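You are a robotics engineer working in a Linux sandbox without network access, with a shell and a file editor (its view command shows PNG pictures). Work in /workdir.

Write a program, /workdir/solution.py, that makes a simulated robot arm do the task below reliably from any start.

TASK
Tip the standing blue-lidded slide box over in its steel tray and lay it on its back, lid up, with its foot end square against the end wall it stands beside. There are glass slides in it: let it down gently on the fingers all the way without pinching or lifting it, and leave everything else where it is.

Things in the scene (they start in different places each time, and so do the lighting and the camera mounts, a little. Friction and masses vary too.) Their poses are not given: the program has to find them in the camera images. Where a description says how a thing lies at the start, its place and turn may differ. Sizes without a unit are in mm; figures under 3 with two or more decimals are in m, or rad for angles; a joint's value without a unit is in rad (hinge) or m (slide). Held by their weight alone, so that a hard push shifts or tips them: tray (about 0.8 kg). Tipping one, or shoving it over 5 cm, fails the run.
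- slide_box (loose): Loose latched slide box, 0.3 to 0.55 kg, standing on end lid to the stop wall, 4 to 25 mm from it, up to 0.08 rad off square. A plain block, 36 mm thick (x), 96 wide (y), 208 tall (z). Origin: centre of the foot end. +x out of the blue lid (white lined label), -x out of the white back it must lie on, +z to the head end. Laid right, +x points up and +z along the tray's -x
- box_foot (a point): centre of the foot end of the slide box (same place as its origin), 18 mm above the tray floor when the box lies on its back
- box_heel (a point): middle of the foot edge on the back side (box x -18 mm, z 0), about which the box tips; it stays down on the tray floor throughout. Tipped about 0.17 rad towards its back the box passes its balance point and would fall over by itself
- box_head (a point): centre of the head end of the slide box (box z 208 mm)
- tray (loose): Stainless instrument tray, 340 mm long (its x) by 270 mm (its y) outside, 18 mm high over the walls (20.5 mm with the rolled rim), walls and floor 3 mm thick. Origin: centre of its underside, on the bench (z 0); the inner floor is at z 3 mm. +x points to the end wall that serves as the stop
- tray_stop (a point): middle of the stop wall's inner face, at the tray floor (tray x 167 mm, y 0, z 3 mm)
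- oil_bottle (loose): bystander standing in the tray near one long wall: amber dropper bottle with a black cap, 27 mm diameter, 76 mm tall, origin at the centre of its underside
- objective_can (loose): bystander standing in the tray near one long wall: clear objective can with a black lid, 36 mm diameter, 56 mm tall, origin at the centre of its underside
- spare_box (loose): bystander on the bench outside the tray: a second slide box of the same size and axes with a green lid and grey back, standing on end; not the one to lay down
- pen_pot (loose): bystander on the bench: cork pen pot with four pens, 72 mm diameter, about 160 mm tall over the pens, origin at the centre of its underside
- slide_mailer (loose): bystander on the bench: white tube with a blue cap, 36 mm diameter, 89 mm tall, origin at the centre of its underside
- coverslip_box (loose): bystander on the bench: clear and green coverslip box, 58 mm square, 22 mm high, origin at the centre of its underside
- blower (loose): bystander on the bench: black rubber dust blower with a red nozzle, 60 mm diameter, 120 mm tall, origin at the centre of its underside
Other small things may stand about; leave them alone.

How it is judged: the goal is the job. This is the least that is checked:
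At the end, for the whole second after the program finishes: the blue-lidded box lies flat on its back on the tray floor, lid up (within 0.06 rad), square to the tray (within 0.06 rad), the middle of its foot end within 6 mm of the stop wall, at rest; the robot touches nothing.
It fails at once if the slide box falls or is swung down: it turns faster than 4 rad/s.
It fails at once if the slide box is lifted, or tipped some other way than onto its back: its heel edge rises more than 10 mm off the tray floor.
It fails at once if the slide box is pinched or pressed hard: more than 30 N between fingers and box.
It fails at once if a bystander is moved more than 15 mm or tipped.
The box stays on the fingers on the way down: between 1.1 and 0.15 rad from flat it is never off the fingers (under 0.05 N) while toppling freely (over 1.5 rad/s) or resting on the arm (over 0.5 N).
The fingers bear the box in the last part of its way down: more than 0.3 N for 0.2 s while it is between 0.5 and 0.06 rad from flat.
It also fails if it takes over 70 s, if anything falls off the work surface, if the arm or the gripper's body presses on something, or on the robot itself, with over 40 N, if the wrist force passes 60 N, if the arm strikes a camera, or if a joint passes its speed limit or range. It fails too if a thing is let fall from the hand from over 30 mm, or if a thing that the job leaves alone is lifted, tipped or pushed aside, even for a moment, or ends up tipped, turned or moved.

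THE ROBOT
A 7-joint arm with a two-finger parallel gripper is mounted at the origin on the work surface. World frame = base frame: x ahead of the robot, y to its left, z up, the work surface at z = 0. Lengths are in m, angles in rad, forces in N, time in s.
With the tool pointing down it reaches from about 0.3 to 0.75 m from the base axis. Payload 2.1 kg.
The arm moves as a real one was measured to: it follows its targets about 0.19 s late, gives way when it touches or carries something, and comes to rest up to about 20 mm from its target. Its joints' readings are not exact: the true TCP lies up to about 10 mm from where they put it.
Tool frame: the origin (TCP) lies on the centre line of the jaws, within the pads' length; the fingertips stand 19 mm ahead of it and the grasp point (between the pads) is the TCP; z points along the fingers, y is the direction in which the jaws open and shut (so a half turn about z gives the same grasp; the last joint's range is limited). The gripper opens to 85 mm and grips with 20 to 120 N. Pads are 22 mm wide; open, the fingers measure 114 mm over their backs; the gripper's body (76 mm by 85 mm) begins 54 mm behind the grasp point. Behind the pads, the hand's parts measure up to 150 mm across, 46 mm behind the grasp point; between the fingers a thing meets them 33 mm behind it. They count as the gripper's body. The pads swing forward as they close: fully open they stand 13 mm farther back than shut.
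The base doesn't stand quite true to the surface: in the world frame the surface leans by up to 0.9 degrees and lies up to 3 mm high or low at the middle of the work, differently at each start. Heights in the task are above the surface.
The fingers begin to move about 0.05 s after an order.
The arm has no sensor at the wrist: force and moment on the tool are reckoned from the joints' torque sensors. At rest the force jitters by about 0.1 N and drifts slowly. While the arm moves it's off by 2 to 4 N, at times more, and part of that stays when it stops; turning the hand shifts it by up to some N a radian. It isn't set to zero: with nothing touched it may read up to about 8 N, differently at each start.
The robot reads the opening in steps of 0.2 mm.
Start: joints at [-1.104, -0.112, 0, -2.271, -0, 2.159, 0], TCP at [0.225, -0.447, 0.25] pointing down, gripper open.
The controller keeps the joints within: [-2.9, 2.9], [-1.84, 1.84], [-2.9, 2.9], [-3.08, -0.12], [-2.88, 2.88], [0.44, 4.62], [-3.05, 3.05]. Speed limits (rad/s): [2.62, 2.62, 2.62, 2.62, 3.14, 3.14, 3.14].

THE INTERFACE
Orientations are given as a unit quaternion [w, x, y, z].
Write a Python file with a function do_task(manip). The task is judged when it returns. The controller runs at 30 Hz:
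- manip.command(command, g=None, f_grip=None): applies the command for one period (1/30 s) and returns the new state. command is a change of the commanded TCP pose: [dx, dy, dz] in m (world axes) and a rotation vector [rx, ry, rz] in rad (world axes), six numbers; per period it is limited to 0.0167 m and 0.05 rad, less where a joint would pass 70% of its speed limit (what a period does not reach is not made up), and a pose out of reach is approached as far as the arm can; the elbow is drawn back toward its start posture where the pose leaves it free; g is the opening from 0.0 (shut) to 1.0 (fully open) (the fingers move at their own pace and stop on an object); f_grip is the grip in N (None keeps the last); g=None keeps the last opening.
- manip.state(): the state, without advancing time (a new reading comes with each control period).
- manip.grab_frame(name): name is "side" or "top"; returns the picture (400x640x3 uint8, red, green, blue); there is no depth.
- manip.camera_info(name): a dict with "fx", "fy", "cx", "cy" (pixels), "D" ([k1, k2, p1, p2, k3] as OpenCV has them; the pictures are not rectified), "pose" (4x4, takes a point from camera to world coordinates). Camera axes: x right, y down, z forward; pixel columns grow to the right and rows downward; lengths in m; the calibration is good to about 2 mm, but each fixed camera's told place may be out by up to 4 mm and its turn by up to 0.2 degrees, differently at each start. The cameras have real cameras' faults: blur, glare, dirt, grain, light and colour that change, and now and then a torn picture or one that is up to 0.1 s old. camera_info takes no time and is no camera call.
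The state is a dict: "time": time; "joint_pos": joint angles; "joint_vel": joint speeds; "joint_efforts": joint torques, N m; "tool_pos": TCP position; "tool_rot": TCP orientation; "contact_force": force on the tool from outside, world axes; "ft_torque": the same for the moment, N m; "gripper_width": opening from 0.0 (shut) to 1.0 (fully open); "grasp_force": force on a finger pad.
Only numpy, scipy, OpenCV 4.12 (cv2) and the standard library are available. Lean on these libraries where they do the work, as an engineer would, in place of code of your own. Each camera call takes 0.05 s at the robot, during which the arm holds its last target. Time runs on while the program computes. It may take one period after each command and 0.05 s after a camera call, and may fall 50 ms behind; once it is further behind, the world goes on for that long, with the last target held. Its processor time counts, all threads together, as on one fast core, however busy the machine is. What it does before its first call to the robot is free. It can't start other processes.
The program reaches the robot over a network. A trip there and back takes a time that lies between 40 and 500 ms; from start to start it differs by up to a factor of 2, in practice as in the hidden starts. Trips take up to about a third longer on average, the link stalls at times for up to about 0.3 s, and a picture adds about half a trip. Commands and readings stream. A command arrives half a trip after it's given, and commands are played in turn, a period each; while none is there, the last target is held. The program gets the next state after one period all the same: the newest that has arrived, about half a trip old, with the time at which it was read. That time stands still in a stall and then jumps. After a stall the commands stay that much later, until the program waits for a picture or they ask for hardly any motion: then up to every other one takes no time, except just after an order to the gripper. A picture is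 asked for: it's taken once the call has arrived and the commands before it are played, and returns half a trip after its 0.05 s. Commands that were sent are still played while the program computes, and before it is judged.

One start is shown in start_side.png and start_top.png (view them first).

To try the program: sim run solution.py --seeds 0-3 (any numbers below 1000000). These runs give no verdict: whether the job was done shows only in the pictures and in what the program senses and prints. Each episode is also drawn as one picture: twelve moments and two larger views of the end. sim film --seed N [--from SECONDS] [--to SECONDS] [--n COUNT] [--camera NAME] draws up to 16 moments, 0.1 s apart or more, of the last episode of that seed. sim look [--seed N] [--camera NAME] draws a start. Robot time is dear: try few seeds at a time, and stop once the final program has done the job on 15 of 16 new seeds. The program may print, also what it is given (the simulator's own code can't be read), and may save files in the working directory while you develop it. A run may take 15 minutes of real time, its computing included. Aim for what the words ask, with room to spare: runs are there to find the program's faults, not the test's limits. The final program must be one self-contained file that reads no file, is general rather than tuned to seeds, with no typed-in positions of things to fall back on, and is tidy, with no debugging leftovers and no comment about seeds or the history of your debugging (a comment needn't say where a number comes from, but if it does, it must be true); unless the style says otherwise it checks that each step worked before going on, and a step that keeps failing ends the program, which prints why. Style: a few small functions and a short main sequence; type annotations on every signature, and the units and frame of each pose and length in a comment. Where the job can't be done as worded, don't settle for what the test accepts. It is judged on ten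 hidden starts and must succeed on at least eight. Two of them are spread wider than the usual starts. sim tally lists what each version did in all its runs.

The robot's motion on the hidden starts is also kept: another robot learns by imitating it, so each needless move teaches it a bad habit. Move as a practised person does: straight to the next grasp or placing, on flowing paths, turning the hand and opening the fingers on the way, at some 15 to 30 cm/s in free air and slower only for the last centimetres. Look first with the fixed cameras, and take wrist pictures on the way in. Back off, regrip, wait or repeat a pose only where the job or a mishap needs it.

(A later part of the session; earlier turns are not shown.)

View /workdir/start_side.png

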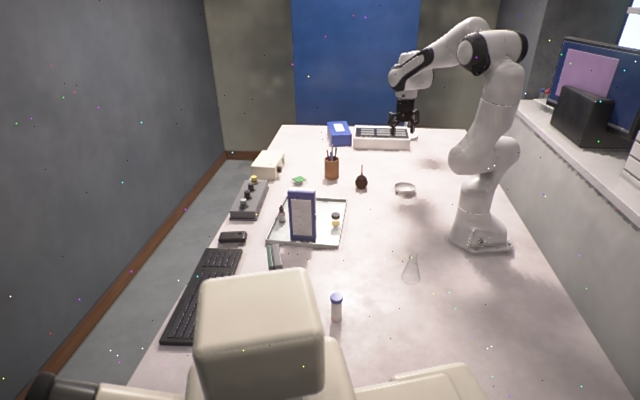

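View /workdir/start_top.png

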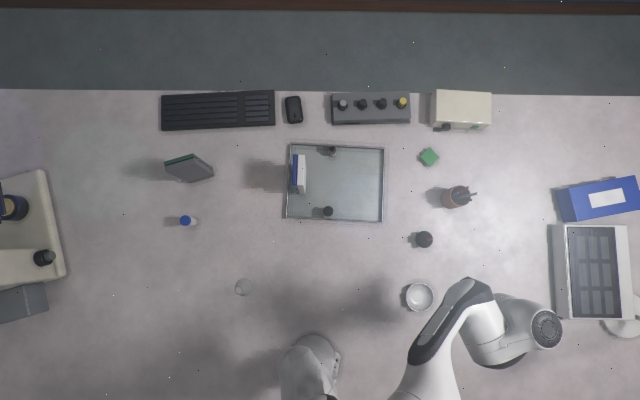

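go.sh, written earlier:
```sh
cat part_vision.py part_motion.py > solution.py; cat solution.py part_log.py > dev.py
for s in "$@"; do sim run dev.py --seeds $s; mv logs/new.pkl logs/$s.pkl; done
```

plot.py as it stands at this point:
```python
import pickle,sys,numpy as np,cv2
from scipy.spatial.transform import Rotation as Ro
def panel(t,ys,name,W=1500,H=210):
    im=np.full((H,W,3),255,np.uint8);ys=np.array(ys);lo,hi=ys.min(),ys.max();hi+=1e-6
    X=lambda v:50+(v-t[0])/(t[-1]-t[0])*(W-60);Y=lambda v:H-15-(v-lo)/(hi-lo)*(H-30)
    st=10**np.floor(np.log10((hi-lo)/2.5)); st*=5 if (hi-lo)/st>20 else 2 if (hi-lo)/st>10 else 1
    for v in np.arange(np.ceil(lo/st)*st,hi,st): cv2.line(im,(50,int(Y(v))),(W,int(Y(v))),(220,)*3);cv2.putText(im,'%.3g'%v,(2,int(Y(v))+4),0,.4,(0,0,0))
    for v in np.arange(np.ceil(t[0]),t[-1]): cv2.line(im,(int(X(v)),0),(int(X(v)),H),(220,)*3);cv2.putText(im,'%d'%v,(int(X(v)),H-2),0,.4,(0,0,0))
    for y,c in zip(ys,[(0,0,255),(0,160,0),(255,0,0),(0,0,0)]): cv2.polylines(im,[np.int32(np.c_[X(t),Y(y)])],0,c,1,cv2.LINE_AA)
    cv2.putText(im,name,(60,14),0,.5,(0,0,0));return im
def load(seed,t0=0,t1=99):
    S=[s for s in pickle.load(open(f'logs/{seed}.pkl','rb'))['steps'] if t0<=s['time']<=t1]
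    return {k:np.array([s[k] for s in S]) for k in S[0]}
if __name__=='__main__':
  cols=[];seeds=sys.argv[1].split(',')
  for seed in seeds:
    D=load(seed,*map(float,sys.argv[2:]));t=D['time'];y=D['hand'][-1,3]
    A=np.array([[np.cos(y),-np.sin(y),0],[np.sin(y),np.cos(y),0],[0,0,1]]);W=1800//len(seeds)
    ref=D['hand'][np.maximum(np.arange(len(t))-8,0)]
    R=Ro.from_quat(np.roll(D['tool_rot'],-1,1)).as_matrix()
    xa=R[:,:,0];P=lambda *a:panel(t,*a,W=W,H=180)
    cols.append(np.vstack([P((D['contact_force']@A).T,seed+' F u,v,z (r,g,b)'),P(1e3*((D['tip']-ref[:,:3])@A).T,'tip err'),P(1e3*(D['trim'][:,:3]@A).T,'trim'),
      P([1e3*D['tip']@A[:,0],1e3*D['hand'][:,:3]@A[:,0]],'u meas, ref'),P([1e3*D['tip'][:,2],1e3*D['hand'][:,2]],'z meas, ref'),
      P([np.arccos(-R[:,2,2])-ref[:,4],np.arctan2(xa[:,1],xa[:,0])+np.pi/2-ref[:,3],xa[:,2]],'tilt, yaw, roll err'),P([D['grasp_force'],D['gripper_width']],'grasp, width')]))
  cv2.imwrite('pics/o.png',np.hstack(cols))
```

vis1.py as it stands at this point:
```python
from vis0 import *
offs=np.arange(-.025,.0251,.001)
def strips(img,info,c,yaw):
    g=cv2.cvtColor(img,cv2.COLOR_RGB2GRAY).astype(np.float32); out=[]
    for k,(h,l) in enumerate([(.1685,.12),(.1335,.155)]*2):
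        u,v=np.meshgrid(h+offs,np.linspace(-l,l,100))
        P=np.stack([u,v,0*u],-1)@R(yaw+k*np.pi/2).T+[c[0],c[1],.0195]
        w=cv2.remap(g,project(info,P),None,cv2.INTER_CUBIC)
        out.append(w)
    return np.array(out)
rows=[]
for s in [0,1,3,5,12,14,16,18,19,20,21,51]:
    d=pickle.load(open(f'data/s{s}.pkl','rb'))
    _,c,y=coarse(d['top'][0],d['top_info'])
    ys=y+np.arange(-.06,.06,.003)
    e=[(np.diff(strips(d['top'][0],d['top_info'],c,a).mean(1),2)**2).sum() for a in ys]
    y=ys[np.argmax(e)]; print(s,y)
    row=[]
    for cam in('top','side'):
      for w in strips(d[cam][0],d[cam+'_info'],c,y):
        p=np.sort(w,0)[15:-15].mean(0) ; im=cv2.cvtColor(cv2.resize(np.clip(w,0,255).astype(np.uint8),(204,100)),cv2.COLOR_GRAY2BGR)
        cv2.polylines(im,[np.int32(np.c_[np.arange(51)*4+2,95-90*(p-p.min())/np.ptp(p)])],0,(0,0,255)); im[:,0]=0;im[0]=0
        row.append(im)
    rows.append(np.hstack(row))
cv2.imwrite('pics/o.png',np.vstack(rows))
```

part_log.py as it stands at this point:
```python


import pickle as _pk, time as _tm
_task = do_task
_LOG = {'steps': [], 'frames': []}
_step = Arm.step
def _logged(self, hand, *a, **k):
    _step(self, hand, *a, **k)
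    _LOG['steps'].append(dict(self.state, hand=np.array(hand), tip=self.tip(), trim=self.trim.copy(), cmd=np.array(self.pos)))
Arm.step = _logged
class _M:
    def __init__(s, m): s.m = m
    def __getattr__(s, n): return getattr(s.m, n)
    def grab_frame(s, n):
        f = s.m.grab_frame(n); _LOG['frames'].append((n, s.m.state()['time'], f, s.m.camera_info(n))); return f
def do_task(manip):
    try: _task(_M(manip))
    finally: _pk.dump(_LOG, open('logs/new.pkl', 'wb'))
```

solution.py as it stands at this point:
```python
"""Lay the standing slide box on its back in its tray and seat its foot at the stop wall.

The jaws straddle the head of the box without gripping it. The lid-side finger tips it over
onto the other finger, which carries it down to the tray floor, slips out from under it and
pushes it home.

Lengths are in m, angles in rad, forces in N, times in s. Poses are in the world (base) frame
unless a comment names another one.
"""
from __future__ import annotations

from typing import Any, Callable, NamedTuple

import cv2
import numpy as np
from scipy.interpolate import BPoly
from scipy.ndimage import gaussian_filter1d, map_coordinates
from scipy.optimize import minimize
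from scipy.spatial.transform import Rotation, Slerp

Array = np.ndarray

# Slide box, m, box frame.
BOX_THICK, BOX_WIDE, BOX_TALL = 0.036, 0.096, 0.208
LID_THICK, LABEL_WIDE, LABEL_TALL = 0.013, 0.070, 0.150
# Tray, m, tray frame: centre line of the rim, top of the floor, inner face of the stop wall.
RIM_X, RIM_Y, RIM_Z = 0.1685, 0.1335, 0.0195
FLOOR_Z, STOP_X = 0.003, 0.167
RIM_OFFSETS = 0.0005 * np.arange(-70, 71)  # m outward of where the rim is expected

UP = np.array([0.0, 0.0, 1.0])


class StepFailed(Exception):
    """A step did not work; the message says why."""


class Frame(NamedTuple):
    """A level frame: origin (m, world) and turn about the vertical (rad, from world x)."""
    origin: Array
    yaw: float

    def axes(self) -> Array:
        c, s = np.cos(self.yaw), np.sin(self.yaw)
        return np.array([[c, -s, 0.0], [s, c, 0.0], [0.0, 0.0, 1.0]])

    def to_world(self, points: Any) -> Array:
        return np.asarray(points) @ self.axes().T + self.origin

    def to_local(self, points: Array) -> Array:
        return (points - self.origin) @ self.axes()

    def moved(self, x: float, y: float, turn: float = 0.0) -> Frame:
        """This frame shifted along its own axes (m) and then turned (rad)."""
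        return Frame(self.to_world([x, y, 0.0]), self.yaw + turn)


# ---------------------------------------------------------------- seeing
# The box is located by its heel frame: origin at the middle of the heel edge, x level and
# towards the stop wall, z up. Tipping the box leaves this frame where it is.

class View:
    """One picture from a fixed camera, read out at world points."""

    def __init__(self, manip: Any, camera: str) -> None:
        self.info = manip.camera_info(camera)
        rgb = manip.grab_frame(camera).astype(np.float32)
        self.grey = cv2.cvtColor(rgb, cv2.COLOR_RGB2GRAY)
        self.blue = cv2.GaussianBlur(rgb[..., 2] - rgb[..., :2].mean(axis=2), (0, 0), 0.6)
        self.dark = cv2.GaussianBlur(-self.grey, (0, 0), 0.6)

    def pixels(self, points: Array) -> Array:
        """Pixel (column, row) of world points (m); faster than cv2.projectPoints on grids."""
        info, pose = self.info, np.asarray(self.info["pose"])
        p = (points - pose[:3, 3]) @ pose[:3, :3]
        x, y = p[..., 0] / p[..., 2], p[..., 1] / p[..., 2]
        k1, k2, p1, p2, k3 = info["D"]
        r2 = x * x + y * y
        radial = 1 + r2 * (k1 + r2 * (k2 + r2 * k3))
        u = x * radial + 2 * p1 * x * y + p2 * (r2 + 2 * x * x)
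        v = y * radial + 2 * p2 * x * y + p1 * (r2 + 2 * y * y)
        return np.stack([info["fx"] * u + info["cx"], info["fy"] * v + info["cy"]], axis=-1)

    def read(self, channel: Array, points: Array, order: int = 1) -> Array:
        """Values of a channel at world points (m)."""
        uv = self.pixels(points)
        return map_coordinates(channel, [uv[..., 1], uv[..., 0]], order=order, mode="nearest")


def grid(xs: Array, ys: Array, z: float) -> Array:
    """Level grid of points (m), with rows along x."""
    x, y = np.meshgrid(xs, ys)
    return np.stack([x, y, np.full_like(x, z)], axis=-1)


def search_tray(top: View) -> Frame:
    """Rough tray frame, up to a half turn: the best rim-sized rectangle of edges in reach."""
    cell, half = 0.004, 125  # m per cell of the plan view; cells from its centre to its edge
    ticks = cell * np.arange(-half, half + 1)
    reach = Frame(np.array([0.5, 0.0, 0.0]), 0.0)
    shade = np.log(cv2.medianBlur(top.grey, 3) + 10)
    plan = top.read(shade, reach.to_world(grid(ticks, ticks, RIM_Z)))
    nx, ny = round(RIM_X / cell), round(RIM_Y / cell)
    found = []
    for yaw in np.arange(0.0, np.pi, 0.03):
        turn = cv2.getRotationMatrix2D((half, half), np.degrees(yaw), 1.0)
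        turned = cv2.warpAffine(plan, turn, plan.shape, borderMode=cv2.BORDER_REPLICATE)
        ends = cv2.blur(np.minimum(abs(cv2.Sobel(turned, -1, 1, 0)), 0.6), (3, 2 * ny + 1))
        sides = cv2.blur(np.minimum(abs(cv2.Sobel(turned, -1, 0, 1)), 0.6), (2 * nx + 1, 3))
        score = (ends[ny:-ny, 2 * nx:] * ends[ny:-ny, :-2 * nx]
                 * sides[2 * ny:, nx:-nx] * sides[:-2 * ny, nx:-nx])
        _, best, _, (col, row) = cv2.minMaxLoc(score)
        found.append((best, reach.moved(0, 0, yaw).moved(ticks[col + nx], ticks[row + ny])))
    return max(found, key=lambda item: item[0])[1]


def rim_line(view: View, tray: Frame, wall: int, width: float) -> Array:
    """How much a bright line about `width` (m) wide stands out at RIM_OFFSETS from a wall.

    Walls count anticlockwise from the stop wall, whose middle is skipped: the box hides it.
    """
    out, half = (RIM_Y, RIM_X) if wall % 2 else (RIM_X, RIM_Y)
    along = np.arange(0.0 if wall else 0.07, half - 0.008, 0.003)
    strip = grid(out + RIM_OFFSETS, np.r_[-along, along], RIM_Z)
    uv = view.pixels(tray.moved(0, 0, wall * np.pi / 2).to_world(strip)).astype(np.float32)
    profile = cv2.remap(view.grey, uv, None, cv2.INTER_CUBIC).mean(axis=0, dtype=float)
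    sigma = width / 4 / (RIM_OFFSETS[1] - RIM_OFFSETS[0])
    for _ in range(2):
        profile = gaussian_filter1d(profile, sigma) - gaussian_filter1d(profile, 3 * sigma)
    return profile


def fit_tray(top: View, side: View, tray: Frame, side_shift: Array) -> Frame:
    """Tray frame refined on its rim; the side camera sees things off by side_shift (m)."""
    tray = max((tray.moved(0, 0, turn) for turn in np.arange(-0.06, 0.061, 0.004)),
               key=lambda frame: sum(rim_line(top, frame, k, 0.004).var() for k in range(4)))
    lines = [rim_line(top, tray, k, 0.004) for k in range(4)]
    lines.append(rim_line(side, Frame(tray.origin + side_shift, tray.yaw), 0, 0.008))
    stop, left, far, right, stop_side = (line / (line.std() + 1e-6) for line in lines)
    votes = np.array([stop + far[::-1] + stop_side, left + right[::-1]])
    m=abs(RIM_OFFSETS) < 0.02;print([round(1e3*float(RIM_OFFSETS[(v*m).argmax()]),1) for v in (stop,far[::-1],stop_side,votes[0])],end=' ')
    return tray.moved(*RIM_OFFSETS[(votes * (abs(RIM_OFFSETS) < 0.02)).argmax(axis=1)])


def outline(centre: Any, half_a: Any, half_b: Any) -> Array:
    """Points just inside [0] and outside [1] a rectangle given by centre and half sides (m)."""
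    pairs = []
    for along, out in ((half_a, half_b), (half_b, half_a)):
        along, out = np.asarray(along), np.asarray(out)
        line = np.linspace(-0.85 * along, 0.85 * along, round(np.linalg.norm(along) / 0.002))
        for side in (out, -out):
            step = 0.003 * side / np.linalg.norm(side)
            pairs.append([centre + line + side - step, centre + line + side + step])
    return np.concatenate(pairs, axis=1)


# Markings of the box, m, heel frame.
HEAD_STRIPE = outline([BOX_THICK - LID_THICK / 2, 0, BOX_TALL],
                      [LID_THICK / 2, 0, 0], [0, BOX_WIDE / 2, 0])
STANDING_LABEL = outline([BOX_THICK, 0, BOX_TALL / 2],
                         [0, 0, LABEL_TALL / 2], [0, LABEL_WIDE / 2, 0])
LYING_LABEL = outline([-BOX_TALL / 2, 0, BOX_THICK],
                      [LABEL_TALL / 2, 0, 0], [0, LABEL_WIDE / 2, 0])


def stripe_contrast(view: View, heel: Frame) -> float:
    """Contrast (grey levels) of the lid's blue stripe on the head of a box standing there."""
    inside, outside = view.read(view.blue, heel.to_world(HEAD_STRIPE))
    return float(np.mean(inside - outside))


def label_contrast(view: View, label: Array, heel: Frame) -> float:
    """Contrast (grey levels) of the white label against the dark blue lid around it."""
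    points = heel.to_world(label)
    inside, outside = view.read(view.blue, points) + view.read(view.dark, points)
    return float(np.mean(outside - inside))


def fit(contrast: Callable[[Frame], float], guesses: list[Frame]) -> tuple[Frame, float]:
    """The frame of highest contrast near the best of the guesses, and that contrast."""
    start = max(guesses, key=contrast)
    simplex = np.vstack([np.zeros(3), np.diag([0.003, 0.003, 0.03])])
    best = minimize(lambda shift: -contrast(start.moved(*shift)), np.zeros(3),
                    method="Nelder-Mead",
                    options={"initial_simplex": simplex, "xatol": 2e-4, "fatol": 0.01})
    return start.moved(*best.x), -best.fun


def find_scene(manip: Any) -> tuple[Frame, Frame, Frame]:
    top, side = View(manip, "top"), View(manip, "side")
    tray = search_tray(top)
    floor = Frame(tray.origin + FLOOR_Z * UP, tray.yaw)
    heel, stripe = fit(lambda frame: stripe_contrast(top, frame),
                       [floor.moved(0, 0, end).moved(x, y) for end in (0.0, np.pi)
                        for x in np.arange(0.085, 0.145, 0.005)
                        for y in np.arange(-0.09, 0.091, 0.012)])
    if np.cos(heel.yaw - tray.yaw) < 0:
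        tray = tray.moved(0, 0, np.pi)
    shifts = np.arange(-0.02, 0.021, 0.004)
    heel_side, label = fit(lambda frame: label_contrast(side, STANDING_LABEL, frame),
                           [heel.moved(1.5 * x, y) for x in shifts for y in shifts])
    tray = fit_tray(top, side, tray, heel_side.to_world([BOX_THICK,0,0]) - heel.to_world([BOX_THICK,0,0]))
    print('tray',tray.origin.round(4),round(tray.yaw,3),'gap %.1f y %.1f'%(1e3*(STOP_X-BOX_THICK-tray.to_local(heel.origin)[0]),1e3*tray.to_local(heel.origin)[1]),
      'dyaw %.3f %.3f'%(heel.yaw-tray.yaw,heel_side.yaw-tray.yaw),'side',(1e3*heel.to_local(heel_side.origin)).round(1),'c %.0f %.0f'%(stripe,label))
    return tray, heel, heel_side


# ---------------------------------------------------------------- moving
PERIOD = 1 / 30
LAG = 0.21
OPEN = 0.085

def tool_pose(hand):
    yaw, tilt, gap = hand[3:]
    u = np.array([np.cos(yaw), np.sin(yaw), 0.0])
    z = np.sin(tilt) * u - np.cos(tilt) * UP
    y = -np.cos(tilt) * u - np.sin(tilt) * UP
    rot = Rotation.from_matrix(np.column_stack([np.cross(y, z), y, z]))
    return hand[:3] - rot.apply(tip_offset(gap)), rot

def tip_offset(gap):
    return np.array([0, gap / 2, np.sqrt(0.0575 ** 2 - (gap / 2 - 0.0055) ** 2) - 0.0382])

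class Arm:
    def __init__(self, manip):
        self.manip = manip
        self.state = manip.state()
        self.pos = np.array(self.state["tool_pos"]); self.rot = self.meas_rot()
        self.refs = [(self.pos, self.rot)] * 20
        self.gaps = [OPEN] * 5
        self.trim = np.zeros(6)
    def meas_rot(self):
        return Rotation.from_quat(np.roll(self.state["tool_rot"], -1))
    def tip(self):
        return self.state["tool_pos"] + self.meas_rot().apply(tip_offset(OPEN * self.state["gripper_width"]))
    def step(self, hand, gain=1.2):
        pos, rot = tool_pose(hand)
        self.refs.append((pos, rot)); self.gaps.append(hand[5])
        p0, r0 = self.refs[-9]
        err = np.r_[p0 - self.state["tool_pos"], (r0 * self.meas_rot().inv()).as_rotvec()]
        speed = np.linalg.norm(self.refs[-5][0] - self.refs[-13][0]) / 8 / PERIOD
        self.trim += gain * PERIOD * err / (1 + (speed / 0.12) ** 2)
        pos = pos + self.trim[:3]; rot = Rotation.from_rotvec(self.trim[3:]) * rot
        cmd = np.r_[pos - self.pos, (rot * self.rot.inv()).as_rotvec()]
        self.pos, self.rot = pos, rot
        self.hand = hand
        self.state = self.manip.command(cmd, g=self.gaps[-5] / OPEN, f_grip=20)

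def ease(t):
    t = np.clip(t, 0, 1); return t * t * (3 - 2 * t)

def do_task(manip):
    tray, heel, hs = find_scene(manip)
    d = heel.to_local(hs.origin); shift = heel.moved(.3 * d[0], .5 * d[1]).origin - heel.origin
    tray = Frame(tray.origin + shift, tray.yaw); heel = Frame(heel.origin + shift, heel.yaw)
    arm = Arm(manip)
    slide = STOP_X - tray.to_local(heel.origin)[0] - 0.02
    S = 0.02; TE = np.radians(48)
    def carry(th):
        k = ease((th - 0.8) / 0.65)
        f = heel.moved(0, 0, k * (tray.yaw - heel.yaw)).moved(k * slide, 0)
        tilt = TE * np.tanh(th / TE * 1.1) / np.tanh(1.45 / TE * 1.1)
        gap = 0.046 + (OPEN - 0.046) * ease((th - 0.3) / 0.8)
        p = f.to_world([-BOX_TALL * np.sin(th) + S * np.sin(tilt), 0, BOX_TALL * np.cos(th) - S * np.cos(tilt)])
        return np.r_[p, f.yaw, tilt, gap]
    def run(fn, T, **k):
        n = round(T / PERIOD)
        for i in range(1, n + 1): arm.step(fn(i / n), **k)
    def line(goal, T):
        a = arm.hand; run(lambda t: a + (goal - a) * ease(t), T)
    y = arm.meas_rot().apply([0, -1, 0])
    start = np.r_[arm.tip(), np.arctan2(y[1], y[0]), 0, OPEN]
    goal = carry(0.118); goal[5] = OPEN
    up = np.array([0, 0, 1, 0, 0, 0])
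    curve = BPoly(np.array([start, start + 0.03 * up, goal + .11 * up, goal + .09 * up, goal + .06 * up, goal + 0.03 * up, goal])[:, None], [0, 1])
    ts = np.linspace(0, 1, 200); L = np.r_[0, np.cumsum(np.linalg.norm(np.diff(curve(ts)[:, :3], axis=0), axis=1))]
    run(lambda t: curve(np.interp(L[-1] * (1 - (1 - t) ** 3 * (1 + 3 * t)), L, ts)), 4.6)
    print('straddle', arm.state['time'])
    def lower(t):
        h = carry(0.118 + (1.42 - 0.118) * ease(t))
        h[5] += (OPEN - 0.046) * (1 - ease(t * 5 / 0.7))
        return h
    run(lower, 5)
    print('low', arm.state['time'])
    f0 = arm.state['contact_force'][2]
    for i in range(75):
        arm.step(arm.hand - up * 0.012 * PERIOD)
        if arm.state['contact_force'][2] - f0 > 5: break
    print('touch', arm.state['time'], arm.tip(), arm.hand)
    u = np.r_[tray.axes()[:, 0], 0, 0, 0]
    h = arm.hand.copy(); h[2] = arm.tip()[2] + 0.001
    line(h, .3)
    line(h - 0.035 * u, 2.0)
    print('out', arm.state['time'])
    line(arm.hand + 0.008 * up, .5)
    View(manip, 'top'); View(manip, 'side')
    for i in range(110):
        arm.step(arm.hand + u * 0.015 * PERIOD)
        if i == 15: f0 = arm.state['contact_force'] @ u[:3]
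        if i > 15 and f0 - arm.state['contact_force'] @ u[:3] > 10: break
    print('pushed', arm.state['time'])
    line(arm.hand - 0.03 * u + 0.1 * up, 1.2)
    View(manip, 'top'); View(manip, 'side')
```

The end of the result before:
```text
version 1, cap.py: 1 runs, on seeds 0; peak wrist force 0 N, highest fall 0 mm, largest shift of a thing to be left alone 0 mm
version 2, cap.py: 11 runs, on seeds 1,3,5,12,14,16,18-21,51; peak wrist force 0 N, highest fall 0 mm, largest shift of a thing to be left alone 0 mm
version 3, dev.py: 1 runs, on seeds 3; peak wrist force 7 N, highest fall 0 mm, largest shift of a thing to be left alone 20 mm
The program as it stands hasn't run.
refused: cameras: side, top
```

```bash
cd /workdir; cat > fr.py <<'E'
import pickle,sys
from part_vision import *
class M:
    def __init__(s,fr): s.fr=list(fr)
    def camera_info(s,n): return s.fr[0][3]
    def grab_frame(s,n): return s.fr.pop(0)[2]
if __name__=='__main__':
  rows=[]
  for seed in sys.argv[1:]:
    F=pickle.load(open(f'logs/{seed}.pkl','rb'))['frames'];tray=find_scene(M(F))[0];o=[]
    for f in F:
        v=View(M([f]),f[0]);c=v.pixels(tray.to_world([0,0,.04]))
        im=cv2.resize(cv2.getRectSubPix(f[2],(130,120),tuple(np.round(c)+.5)),None,fx=4,fy=4,interpolation=cv2.INTER_CUBIC)[...,::-1].copy()
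        o.append(cv2.putText(im,f'{seed} {f[1]:.1f}',(5,20),0,.6,(0,0,255),2))
    rows+=o
  rows+=[rows[0]*0]*(-len(rows)%4)
  cv2.imwrite('pics/o.png',np.vstack([np.hstack(rows[i:i+4]) for i in range(0,len(rows),4)]))
E
python3 fr.py 3; python3 -c "
from plot import *
D=load(3,5.5,20.2)
for i in range(0,len(D['time']),4): print(round(D['time'][i],2),round(D['grasp_force'][i],3),(D['tip'][i]*1e3).round(1),D['gripper_width'][i].round(3))
"
```

View /workdir/pics/o.png

```text
[-7.5, 13.0, 15.5, 13.5] tray [0.5516 0.0333 0.    ] 1.73 gap 23.9 y 2.2 dyaw -0.043 -0.034 side [ 0.3 -1.7  0. ] c 29 118
5.5 0.0 [539.8 116.8 185.9] 0.859
5.63 0.792 [541.6 113.2 183.6] 0.731
5.78 0.0 [543.9 110.8 183.4] 0.61
5.9 0.001 [545.4 107.5 183.4] 0.547
6.04 0.071 [546.3 102.1 182.7] 0.541
6.17 0.0 [546.5  96.7 181.6] 0.541
6.3 0.0 [545.6  89.8 180.7] 0.541
6.44 0.089 [544.2  81.2 180.3] 0.541
6.57 0.244 [542.6  73.4 180.1] 0.545
6.7 0.265 [540.7  65.2 179.6] 0.557
6.84 0.321 [538.4  56.8 176.5] 0.575
6.97 0.302 [536.6  49.  172.1] 0.598
7.1 0.499 [535.7  40.6 167. ] 0.63
7.23 0.577 [536.2  32.7 161.6] 0.666
7.32 0.302 [536.8  28.1 157.9] 0.691
7.5 0.568 [539.1  19.  148.7] 0.727
7.64 0.748 [540.7  13.3 142.4] 0.772
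7.78 0.675 [542.    8.  136.7] 0.816
7.91 0.67 [543.1   1.  129.3] 0.859
8.04 0.73 [544.3  -6.3 120.6] 0.899
8.17 0.829 [545.7 -11.7 112.3] 0.932
8.3 0.82 [547.6 -15.5 103.7] 0.962
8.43 0.841 [549.3 -17.   95. ] 0.982
8.57 0.875 [550.9 -17.1  86.3] 0.997
8.69 0.913 [552.2 -16.3  78.2] 1.001
8.83 0.933 [553.1 -15.1  69.3] 1.001
8.98 0.956 [553.8 -13.7  61. ] 1.001
9.1 0.974 [554.2 -12.3  54.3] 1.001
9.23 0.99 [554.5 -10.8  47.8] 1.001
9.38 1.006 [554.7  -9.3  41.6] 1.001
9.5 1.018 [554.8  -8.2  36.8] 1.001
9.64 1.025 [555.   -7.4  32.1] 1.001
9.77 1.04 [555.7  -7.2  28.1] 1.001
9.91 1.049 [556.6  -7.1  24.2] 1.001
10.03 1.052 [557.5  -7.1  21.5] 1.001
10.16 1.04 [558.2  -7.   19.9] 1.001
10.31 0.978 [559.4  -7.   19.2] 1.001
10.44 0.956 [560.1  -7.   18.5] 1.001
10.57 0.931 [560.4  -7.2  17.4] 1.001
10.71 0.875 [560.4  -7.5  15.7] 1.001
10.84 0.863 [560.4  -7.8  14. ] 1.001
10.98 0.821 [560.2  -8.2  12.4] 1.001
11.08 0.823 [560.   -8.5  10.9] 1.001
11.23 0.825 [559.7  -8.9   9. ] 1.001
11.37 0.824 [559.5  -9.4   7.4] 1.001
11.5 1.406 [559.2  -9.7   5.7] 1.001
11.64 1.593 [559.3  -9.8   5.6] 1.001
11.78 2.062 [559.3  -9.7   5.5] 1.001
11.91 2.627 [559.2  -9.7   5.4] 1.001
12.03 3.172 [559.3  -9.8   5.4] 1.001
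12.18 3.844 [559.2  -9.8   5.3] 1.001
12.31 4.531 [559.2  -9.8   5.2] 1.001
12.44 5.298 [559.2  -9.8   5.1] 1.001
12.58 4.97 [559.2  -9.8   5.1] 1.001
12.7 3.895 [559.3  -9.8   5.3] 1.001
12.83 3.482 [559.3  -9.8   5.3] 1.001
12.97 3.488 [559.3  -9.9   5.3] 1.001
13.1 3.251 [559.3  -9.9   5.3] 1.001
13.24 3.059 [559.2 -10.1   5.3] 1.001
13.37 2.874 [559.2 -10.2   5.3] 1.001
13.51 3.159 [559.  -11.1   5.2] 1.001
13.64 3.837 [558.6 -13.6   5.1] 1.001
13.78 4.068 [558.3 -17.4   5.1] 1.001
13.91 3.683 [558.4 -22.4   5.2] 1.001
14.03 3.824 [558.6 -27.6   5.1] 1.001
14.18 3.832 [559.5 -33.1   5.1] 1.001
14.3 3.791 [560.2 -37.1   5.1] 1.001
14.44 3.761 [560.8 -40.7   5.1] 1.001
14.57 3.712 [561.4 -43.2   5.1] 1.001
14.7 3.672 [561.8 -45.2   5.1] 1.001
14.84 3.572 [562.2 -46.5   5.1] 1.001
14.93 3.183 [562.3 -46.9   5.2] 1.001
15.55 1.206 [563.  -54.3   5.6] 1.001
15.68 1.318 [563.  -54.5   5.5] 1.001
15.81 1.431 [563.  -54.3   5.6] 1.001
15.95 1.149 [563.1 -53.7   5.7] 1.001
16.08 1.076 [563.7 -51.1   6.4] 1.001
16.22 1.061 [564.4 -47.4   7.4] 1.001
16.34 1.872 [565.  -44.5   8.2] 1.001
16.48 1.6 [565.1 -43.8   8.4] 1.001
16.61 1.745 [565.2 -42.8   8.6] 1.001
16.75 1.741 [565.  -39.8   8.9] 1.001
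16.88 1.716 [564.4 -36.2   9.1] 1.001
17.01 1.696 [563.5 -32.3   9.1] 1.001
17.14 1.681 [562.4 -29.    9.2] 1.001
17.27 1.703 [561.6 -26.5   9.6] 1.001
17.41 1.696 [560.9 -24.   10.5] 1.001
17.53 1.689 [560.2 -21.7  11.6] 1.001
17.68 1.681 [559.3 -19.1  12.6] 1.001
17.81 1.676 [558.6 -16.8  13.3] 1.001
17.95 1.673 [557.8 -14.3  13.8] 1.001
18.08 1.676 [557.2 -12.3  14.1] 1.001
18.22 1.68 [556.6 -10.   14.2] 1.001
18.35 1.677 [556.   -7.8  14.2] 1.001
18.48 1.672 [555.6  -5.6  14.2] 1.001
18.62 1.668 [555.2  -3.2  14.2] 1.001
18.74 1.669 [554.9  -1.1  14.2] 1.001
18.88 1.671 [554.6   1.1  14.2] 1.001
19.02 1.672 [554.3   3.1  14.2] 1.001
19.14 1.672 [554.    5.1  14.2] 1.001
19.27 1.672 [553.8   7.1  14.2] 1.001
19.41 1.644 [553.5   8.9  14.3] 1.001
19.54 1.194 [554.    9.1  16.2] 1.001
19.68 0.887 [556.1   8.8  21.7] 1.001
19.81 0.856 [558.4   8.2  33. ] 1.001
19.94 0.848 [560.1   7.1  49.6] 1.001
20.08 0.0 [560.5   3.1  70.9] 1.001
```

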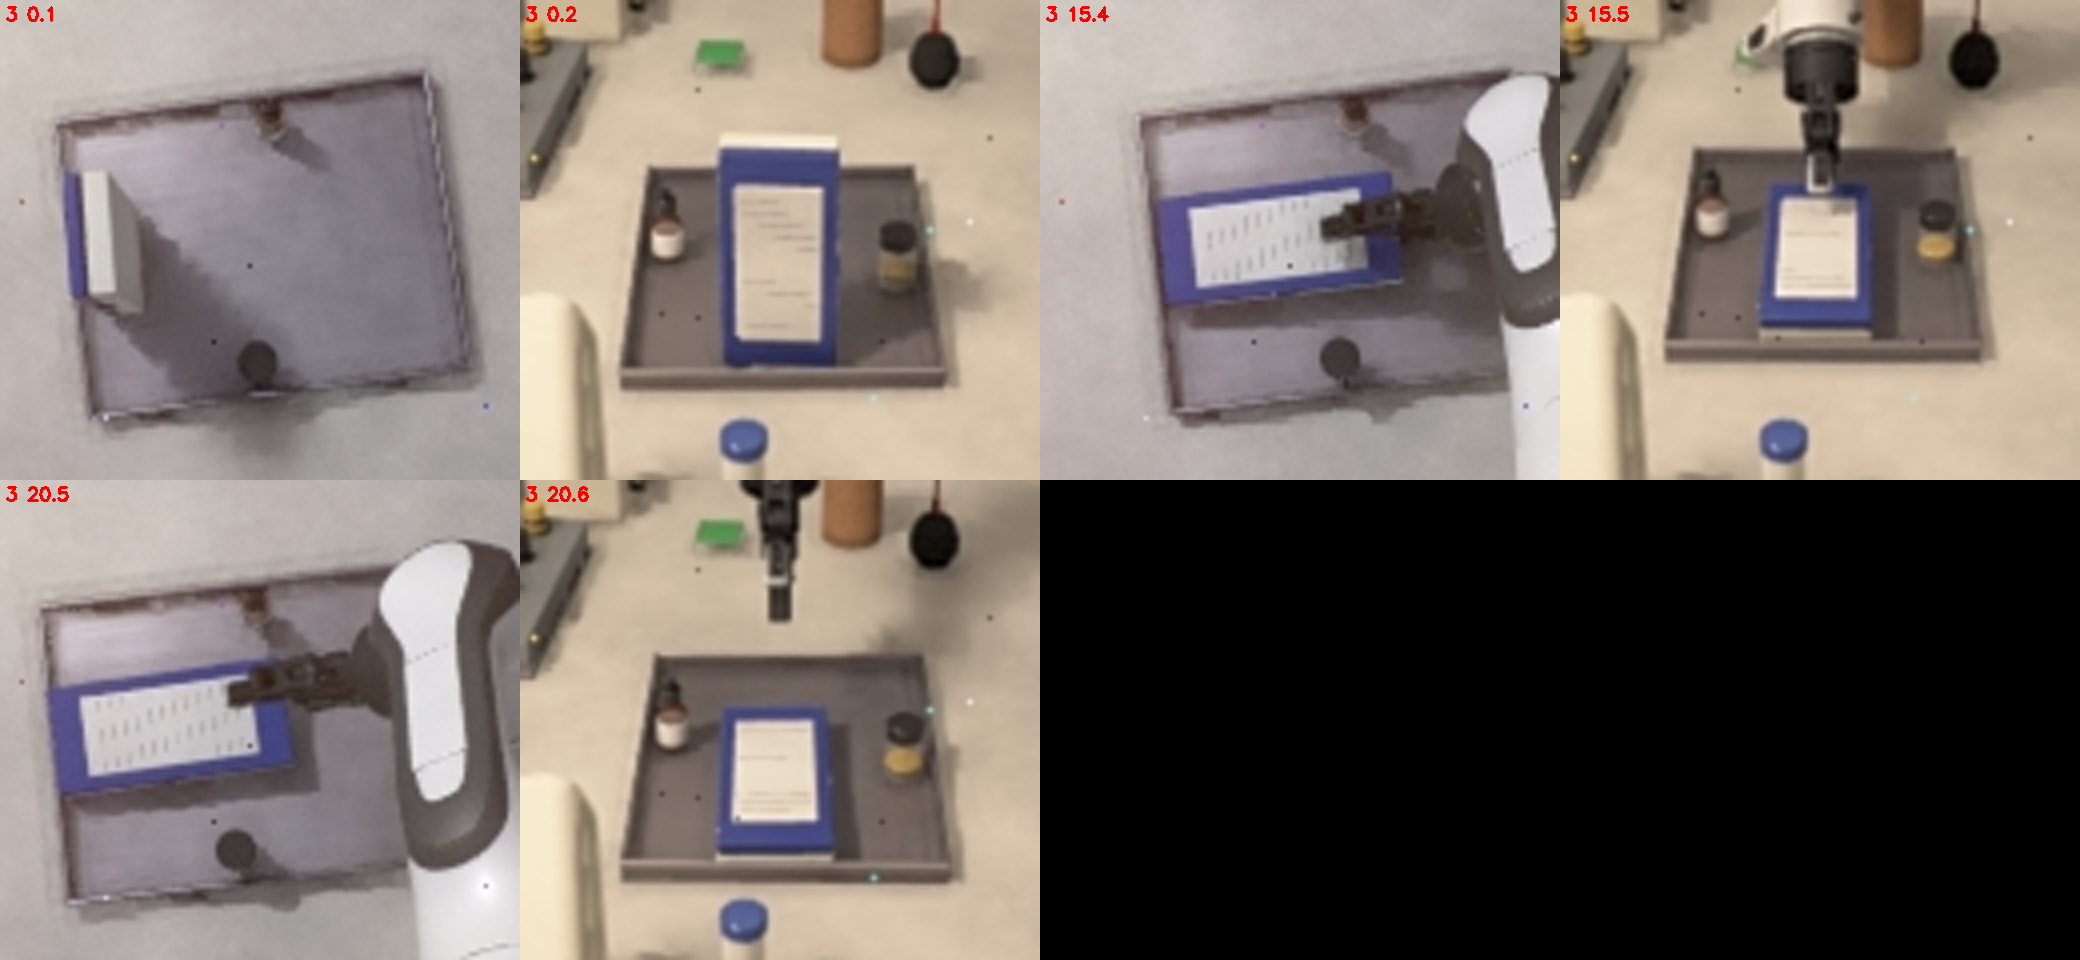

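```bash
cd /workdir; python3 - <<'E'
s=open('part_vision.py').read()
s=s[:s.index('def find_scene')]
s='\n'.join(l for l in s.split('\n') if 'm=abs(RIM' not in l)
s=s.replace("from typing import","from collections import deque\nfrom typing import").replace("Rotation, Slerp","Rotation")
s+='''def wall_gap(tray: Frame, heel: Frame) -> float:
    """Distance (m) from the heel to the stop wall."""
    return float(STOP_X - tray.to_local(heel.origin)[0])


def find_scene(manip: Any) -> tuple[Frame, Frame, Array]:
    """Tray and heel frames as the top camera sees them, and that camera's likely error (m)."""
    for _ in range(LOOKS):
        top, side = View(manip, "top"), View(manip, "side")
        tray = search_tray(top)
        floor = Frame(tray.origin + FLOOR_Z * UP, tray.yaw)
        heel, stripe = fit(lambda frame: stripe_contrast(top, frame),
                           [floor.moved(0, 0, end).moved(x, y) for end in (0.0, np.pi)
                            for x in np.arange(0.085, 0.145, 0.005)
                            for y in np.arange(-0.09, 0.091, 0.012)])
        if np.cos(heel.yaw - tray.yaw) < 0:
            tray = tray.moved(0, 0, np.pi)
        shifts = np.arange(-0.02, 0.021, 0.004)
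        from_side, label = fit(lambda frame: label_contrast(side, STANDING_LABEL, frame),
                               [heel.moved(1.5 * x, y) for x in shifts for y in shifts])
        dx, dy, _ = heel.to_local(from_side.to_world([BOX_THICK, 0, 0])) - [BOX_THICK, 0, 0]
        tray = fit_tray(top, side, tray, heel.axes() @ [dx, dy, 0])
        if (stripe > 6 and label > 15 and np.hypot(dx, dy) < 0.028
                and abs(heel.yaw - tray.yaw) < 0.2 and 0.028 < wall_gap(tray, heel) < 0.08):
            return tray, heel, heel.axes() @ [-0.3 * dx, -0.5 * dy, 0]
    raise StepFailed("the cameras show no blue-lidded box standing at the end of a tray")


def find_laid_box(manip: Any, tray: Frame, slope: float) -> Frame:
    """Heel frame, in the top camera, of the box lying lid up with its head raised `slope` rad."""
    label = LYING_LABEL @ Rotation.from_euler("y", slope).as_matrix().T
    floor = Frame(tray.origin + FLOOR_Z * UP, tray.yaw)
    guesses = [floor.moved(STOP_X - gap, y) for gap in np.arange(-0.01, 0.075, 0.005)
               for y in np.arange(-0.08, 0.081, 0.006)]
    for _ in range(LOOKS):
        top = View(manip, "top")
        heel, contrast = fit(lambda frame: label_contrast(top, label, frame), guesses)
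        if contrast > 25:
            return heel
    raise StepFailed("the top camera does not show the box lid up in the tray")
'''
s=s.replace("UP = np.array","LOOKS = 4  # pictures taken before giving up on finding something\nUP = np.array")
open('part_vision.py','w').write(s)
E
cat > part_motion.py <<'E'


# ---------------------------------------------------------------- moving
# A hand pose is [x, y, z, yaw, tilt, gap]: the inner tip edge of the carrying finger (m, world),
# the heading from it to the other finger (rad, from world x), the fingers' lean from straight
# down towards that heading (rad), and the opening of the jaws (m).

PERIOD = 1 / 30  # s
OPEN = 0.085  # m


def tip_offset(gap: float) -> Array:
    """Carrying fingertip (m, tool frame); the pads swing forward on links as the gap closes."""
    return np.array([0.0, gap / 2, np.sqrt(0.0575 ** 2 - (gap / 2 - 0.0055) ** 2) - 0.0382])


def tool_pose(hand: Array) -> tuple[Array, Rotation]:
    """TCP position (m, world) and orientation for a hand pose."""
    rot = Rotation.from_euler("ZX", [hand[3] - np.pi / 2, np.pi + hand[4]])
    return hand[:3] - rot.apply(tip_offset(hand[5])), rot


def shifted(hand: Array, shift: Array) -> Array:
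    """The hand pose moved by `shift` (m, world)."""
    return np.r_[hand[:3] + shift, hand[3:]]


def ease(share: float) -> float:
    """Smooth step from 0 to 1 as `share` goes from 0 to 1."""
    share = min(max(share, 0.0), 1.0)
    return share * share * (3 - 2 * share)


class Arm:
    """Streams hand poses, trimming out the sag and joint friction of the arm by PI feedback."""
    KP, KI = 0.5, 2.8  # no unit, 1/s
    LAG, LAG_AFTER_STALL = 8, 18  # periods from giving a target to reading that it is reached
    JAW_DELAY = 4  # periods by which the quicker jaws are held back
    TRIM_LIMIT = np.array([0.025] * 3 + [0.1] * 3)  # m, rad

    def __init__(self, manip: Any) -> None:
        self.manip, self.state, self.fresh = manip, manip.state(), True
        self.sent = np.array(self.state["tool_pos"]), self.rotation()
        heading = self.rotation().apply([0, -1, 0])
        self.hand = np.r_[self.tip(OPEN), np.arctan2(heading[1], heading[0]), 0.0, OPEN]
        self.past = deque([self.hand] * self.LAG_AFTER_STALL, maxlen=self.LAG_AFTER_STALL)
        self.trim, self.error = np.zeros(6), np.zeros(6)  # m and rad, world axes
        self.loads: deque[float] = deque(maxlen=30)

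    def rotation(self) -> Rotation:
        return Rotation.from_quat(np.roll(self.state["tool_rot"], -1))

    def tip(self, gap: float = OPEN) -> Array:
        """Measured place of the carrying fingertip (m, world)."""
        return self.state["tool_pos"] + self.rotation().apply(tip_offset(gap))

    def load(self) -> float:
        """Force on the pads together (N); the robot reports the mean of the two."""
        return 2 * float(self.state["grasp_force"])

    def path_error(self) -> Array:
        """From the measured pose to the nearest target that is due by now (m, rad)."""
        due = min(list(self.past)[:1 - self.LAG],
                  key=lambda hand: np.linalg.norm(hand[:3] - self.tip(hand[5])))
        turn = tool_pose(due)[1] * self.rotation().inv()
        return np.r_[due[:3] - self.tip(due[5]), turn.as_rotvec()]

    def step(self, hand: Array) -> None:
        """Aim at a hand pose for one period."""
        if self.fresh:
            self.error += 0.5 * (self.path_error() - self.error)
            self.trim = np.clip(self.trim + self.KI * PERIOD * self.error,
                                -self.TRIM_LIMIT, self.TRIM_LIMIT)
        correction = self.trim + self.KP * self.error
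        pos, rot = tool_pose(hand)
        pos, rot = pos + correction[:3], Rotation.from_rotvec(correction[3:]) * rot
        change = np.r_[pos - self.sent[0], (rot * self.sent[1].inv()).as_rotvec()]
        state = self.manip.command(change, g=self.past[-self.JAW_DELAY][5] / OPEN, f_grip=20)
        self.fresh = state["time"] > self.state["time"]
        self.state, self.sent, self.hand = state, (pos, rot), hand
        self.past.append(hand)
        if self.fresh:
            self.loads.append(self.load())

    def follow(self, path: Callable[[float], Array], seconds: float, braking: float,
               max_load: float) -> None:
        """Run along path(0..1), slowing over the last `braking` s; fail above max_load (N)."""
        times = np.arange(PERIOD, seconds, PERIOD)
        pace = np.array([ease(t / 0.5) * ease((seconds - t) / braking) ** 0.7 for t in times])
        for share in np.cumsum(pace) / pace.sum():
            self.step(path(share))
            if min(list(self.loads)[-3:], default=0.0) > max_load:
                raise StepFailed(f"the fingers ran into something ({self.load():.1f} N)")

    def sweep(self, controls: list[Array], speed: float, braking: float) -> None:
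        """Move through free air at `speed` (m/s) on the Bezier curve of these hand poses."""
        curve = BPoly(np.array([self.hand, *controls])[:, None], [0, 1])
        knots = np.linspace(0, 1, 200)
        steps = np.linalg.norm(np.diff(curve(knots)[:, :3], axis=0), axis=1)
        run = np.r_[0, np.cumsum(steps)]
        self.follow(lambda share: curve(np.interp(share * run[-1], run, knots)),
                    run[-1] / speed + 0.25 + 0.42 * braking, braking, max_load=10.0)

    def creep(self, velocity: Array) -> None:
        """One period at `velocity` (m/s, world), standing still while no readings come."""
        self.step(shifted(self.hand, velocity * PERIOD * self.fresh))

    def halt(self, direction: Array, back: float) -> None:
        """Stop driving along a unit direction and aim `back` (m) short of the present place."""
        self.hand = shifted(self.hand,
                            ((self.tip() - self.hand[:3]) @ direction - back) * direction)
        self.past.extend([self.hand] * self.LAG_AFTER_STALL)
        self.trim[:3] -= max(self.trim[:3] @ direction, 0.0) * direction


# ---------------------------------------------------------------- the job

DEPTH = 0.022  # m by which the fingertips reach past the head end of the box
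CAGE = BOX_THICK + 0.007  # m, opening that holds the box loosely as it passes its balance
RAMP = 0.82  # rad, tilt of the hand once the box is down
FIRST_LEAN = (OPEN - BOX_THICK) / 2 / BOX_TALL  # rad along the arc with the open jaws centred
LAST_LEAN = 1.41  # rad from upright, where the arc ends and the finger feels for the floor
LAST_GAP = 0.016  # m left between heel and stop wall for the final push


def carrying_pose(heel: Frame, tray: Frame, slide: float, lean: float) -> Array:
    """Hand pose under the box at `lean` rad from upright.

    On the low part of the arc the box is squared up and its heel eased `slide` m to the wall,
    which keeps the head from slipping off the pad and the hand clear of the far wall.
    """
    low = ease((lean - 0.75) / (LAST_LEAN - 0.7))
    pivot = heel.moved(0, 0, low * (tray.yaw - heel.yaw)).moved(low * slide, 0)
    tilt = RAMP * np.tanh(1.25 * lean) / np.tanh(1.25 * LAST_LEAN)
    tip = pivot.to_world([DEPTH * np.sin(tilt) - BOX_TALL * np.sin(lean), 0.0,
                          BOX_TALL * np.cos(lean) - DEPTH * np.cos(tilt)])
    return np.r_[tip, pivot.yaw, tilt, CAGE + (OPEN - CAGE) * ease((lean - 0.3) / 0.8)]


def tip_over(arm: Arm, heel: Frame, tray: Frame, slide: float) -> None:
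    """Straddle the head of the box, tip it onto the carrying finger and bring it nearly flat."""
    def arc(share: float) -> Array:
        lean = FIRST_LEAN + (LAST_LEAN - FIRST_LEAN) * share * np.tanh(share / 0.3)
        hand = carrying_pose(heel, tray, slide, lean)
        hand[5] += (OPEN - CAGE) * max(1 - share / 0.22, 0.0) ** 2
        return hand

    arm.sweep([shifted(arm.hand, 0.03 * UP),
               *(shifted(arc(0), height * UP) for height in (0.11, 0.09, 0.06, 0.03, 0.0))],
              speed=0.27, braking=1.5)
    arm.follow(arc, seconds=4.2, braking=1.3, max_load=15.0)
    if np.median(list(arm.loads)[-5:]) < 0.4:
        raise StepFailed("the box is not resting on the finger after being tipped")


def touch_down(arm: Arm, tray: Frame, skew: float) -> float:
    """Lower the finger to the floor, steering out the box's skew (rad); return its z there (m)."""
    across = tray.axes()[:, 1]
    goal = arm.tip() @ across + BOX_TALL * np.sin(skew)
    weight = float(np.percentile(arm.loads, 80))
    while arm.load() < 1.1 * weight + 0.3:
        if arm.hand[2] < -0.025:
            raise StepFailed("the finger did not find the tray floor")
        steer = np.clip(6 * (goal - arm.hand[:3] @ across), -0.03, 0.03)
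        arm.creep(steer * across - 0.015 * UP)
    floor = float(arm.tip()[2])
    arm.halt(-UP, back=0.0007)
    return floor


def slip_out(arm: Arm, tray: Frame) -> None:
    """Skim back over the floor, so that the head slides down the sloping pad and off its tip."""
    back, start = -tray.axes()[:, 0], arm.hand[:3]
    weight = float(np.median(arm.loads))
    while max(list(arm.loads)[-3:]) > 0.1:
        if (arm.hand[:3] - start) @ back > 0.06:
            raise StepFailed("the box did not come off the finger")
        # Any load above the box's is the floor: ease off it, or the finger drags the tray.
        arm.trim[2] += 0.008 * PERIOD * max(arm.load() - weight, 0.0) * arm.fresh
        arm.creep(0.02 * back)
    arm.halt(back, back=0.0)


def push_home(arm: Arm, tray: Frame, floor: float, gap: float) -> None:
    """Push the lying box, seen `gap` m from the stop wall, until the wall is felt."""
    ahead, start = tray.axes()[:, 0], arm.hand[:3]
    pushes: list[tuple[float, float]] = []  # tip's travel (m) and load (N) while touching
    while (arm.hand[:3] - start) @ ahead < gap + 0.05:
        moved = pushes[-1][0] - pushes[0][0] if pushes else 0.0
        sliding = [load for at, load in pushes[:-3] if at > pushes[0][0] + 0.001]
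        felt = len(sliding) > 3 and min(list(arm.loads)[-2:]) > 1.2 * np.median(sliding) + 0.2
        if felt or moved > gap + 0.008:
            arm.halt(ahead, back=0.003)
            return
        speed = 0.025 if moved < gap - 0.012 else 0.012
        arm.creep(speed * ahead + 4 * (floor + 0.005 - arm.hand[2]) * UP)
        if arm.fresh and arm.load() > 0.2:
            pushes.append((arm.tip() @ ahead, arm.load()))
    raise StepFailed("the finger could not push the box to the stop wall")


def lay_box(manip: Any) -> None:
    tray, heel, camera_error = find_scene(manip)
    arm = Arm(manip)
    tip_over(arm, Frame(heel.origin - camera_error, heel.yaw), tray,
             slide=wall_gap(tray, heel) - LAST_GAP)
    heel = find_laid_box(manip, tray, slope=np.pi / 2 - LAST_LEAN)
    floor = touch_down(arm, tray, skew=heel.yaw - tray.yaw)
    slip_out(arm, tray)
    push_home(arm, tray, floor, wall_gap(tray, heel))
    back = -0.03 * tray.axes()[:, 0]
    arm.sweep([shifted(arm.hand, back), shifted(arm.hand, 2 * back + 0.07 * UP)], 0.18, 0.5)
    heel = find_laid_box(manip, tray, slope=0.0)


def do_task(manip: Any) -> None:
    try:
        lay_box(manip)
    except StepFailed as why:
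        print(f"Stopped: {why}.")
E
cat >> part_log.py <<'E'
def _wrap(name):
    f = globals()[name]
    def g(*a, **k):
        r = f(*a, **k)
        if name == 'find_scene': print('scene', r[0].origin[:2].round(3), 'yaw %.2f gap %.1f skew %.3f' % (r[0].yaw, 1e3*wall_gap(r[0], r[1])-36, r[1].yaw-r[0].yaw), (1e3*r[2][:2]).round(1))
        elif name == 'find_laid_box': print('  seen gap %.1f skew %.3f' % (1e3*wall_gap(a[1], r), r.yaw-a[1].yaw))
        else:
            tr = [x for x in a if isinstance(x, Frame)][-1 if name=='tip_over' else 0]
            print(' ', name, 't %.2f' % a[0].state['time'], (1e3*tr.to_local(a[0].tip())).round(1), 'load %.2f' % a[0].load())
            _LOG.setdefault('marks', []).append((name, len(_LOG['steps'])))
        return r
    globals()[name] = g
for _n in ('find_scene','find_laid_box','tip_over','touch_down','slip_out','push_home'): _wrap(_n)
E
sed -i 's/tip=self.tip()/tip=self.tip(OPEN*min(1,self.state["gripper_width"]))/' part_log.py
bash go.sh 3; python3 plot.py 3 2.5; sim tally | tail -2
```

View /workdir/pics/o.png

```text
seed 3: stopped at 0.46 s: the program stopped with an error, or used up its computing time (0.46 s, 0.19 s of it while the program computed)
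  peaks (forces smoothed over 0.04 s; joint_speed as a share of its limit): {'wrist_N': 0.09, 'joint_speed': 0.0}
  printed:
    Traceback (most recent call last):
      File "/workdir/dev.py", line 466, in do_task
        try: _task(_M(manip))
             ~~~~~^^^^^^^^^^^
      File "/workdir/dev.py", line 447, in do_task
        lay_box(manip)
        ~~~~~~~^^^^^^^
      File "/workdir/dev.py", line 434, in lay_box
        tip_over(arm, Frame(heel.origin - camera_error, heel.yaw), tray,
        ~~~~~~~~^^^^^^^^^^^^^^^^^^^^^^^^^^^^^^^^^^^^^^^^^^^^^^^^^^^^^^^^
      File "/workdir/dev.py", line 471, in g
        r = f(*a, **k)
      File "/workdir/dev.py", line 377, in tip_over
        arm.sweep([shifted(arm.hand, 0.03 * UP),
        ~~~~~~~~~^^^^^^^^^^^^^^^^^^^^^^^^^^^^^^^
      File "/workdir/dev.py", line 330, in sweep
        self.follow(lambda share: curve(np.interp(share * run[-1], run, knots)),
        ~~~~~~~~~~~^^^^^^^^^^^^^^^^^^^^^^^^^^^^^^^^^^^^^^^^^^^^^^^^^^^^^^^^^^^^^
      File "/workdir/dev.py", line 320, in follow
        self.step(path(share))
        ~~~~~~~~~^^^^^^^^^^^^^
      File "/workdir/dev.py", line 458, in _logged
        _LOG['steps'].append(dict(self.state, hand=np.array(hand), tip=self.tip(OPEN*min(1,self.state["gripper_width"])), trim=self.trim.copy(), cmd=np.array(self.pos)))
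                                                                                                                                                              ^^^^^^^^
    AttributeError: 'Arm' object has no attribute 'pos'
    scene [0.552 0.033] yaw 1.73 gap 23.9 skew -0.043 [-0.7 -0.2]
1 run
version 4, dev.py: 1 runs, on seeds 3; peak wrist force 0 N, highest fall 0 mm, largest shift of a thing to be left alone 0 mm
The program as it stands hasn't run.
Traceback (most recent call last):
  File "/workdir/plot.py", line 17, in <module>
    D=load(seed,*map(float,sys.argv[2:]));t=D['time'];y=D['hand'][-1,3]
  File "/workdir/plot.py", line 13, in load
    return {k:np.array([s[k] for s in S]) for k in S[0]}
                                                   ~^^^
IndexError: list index out of range
```

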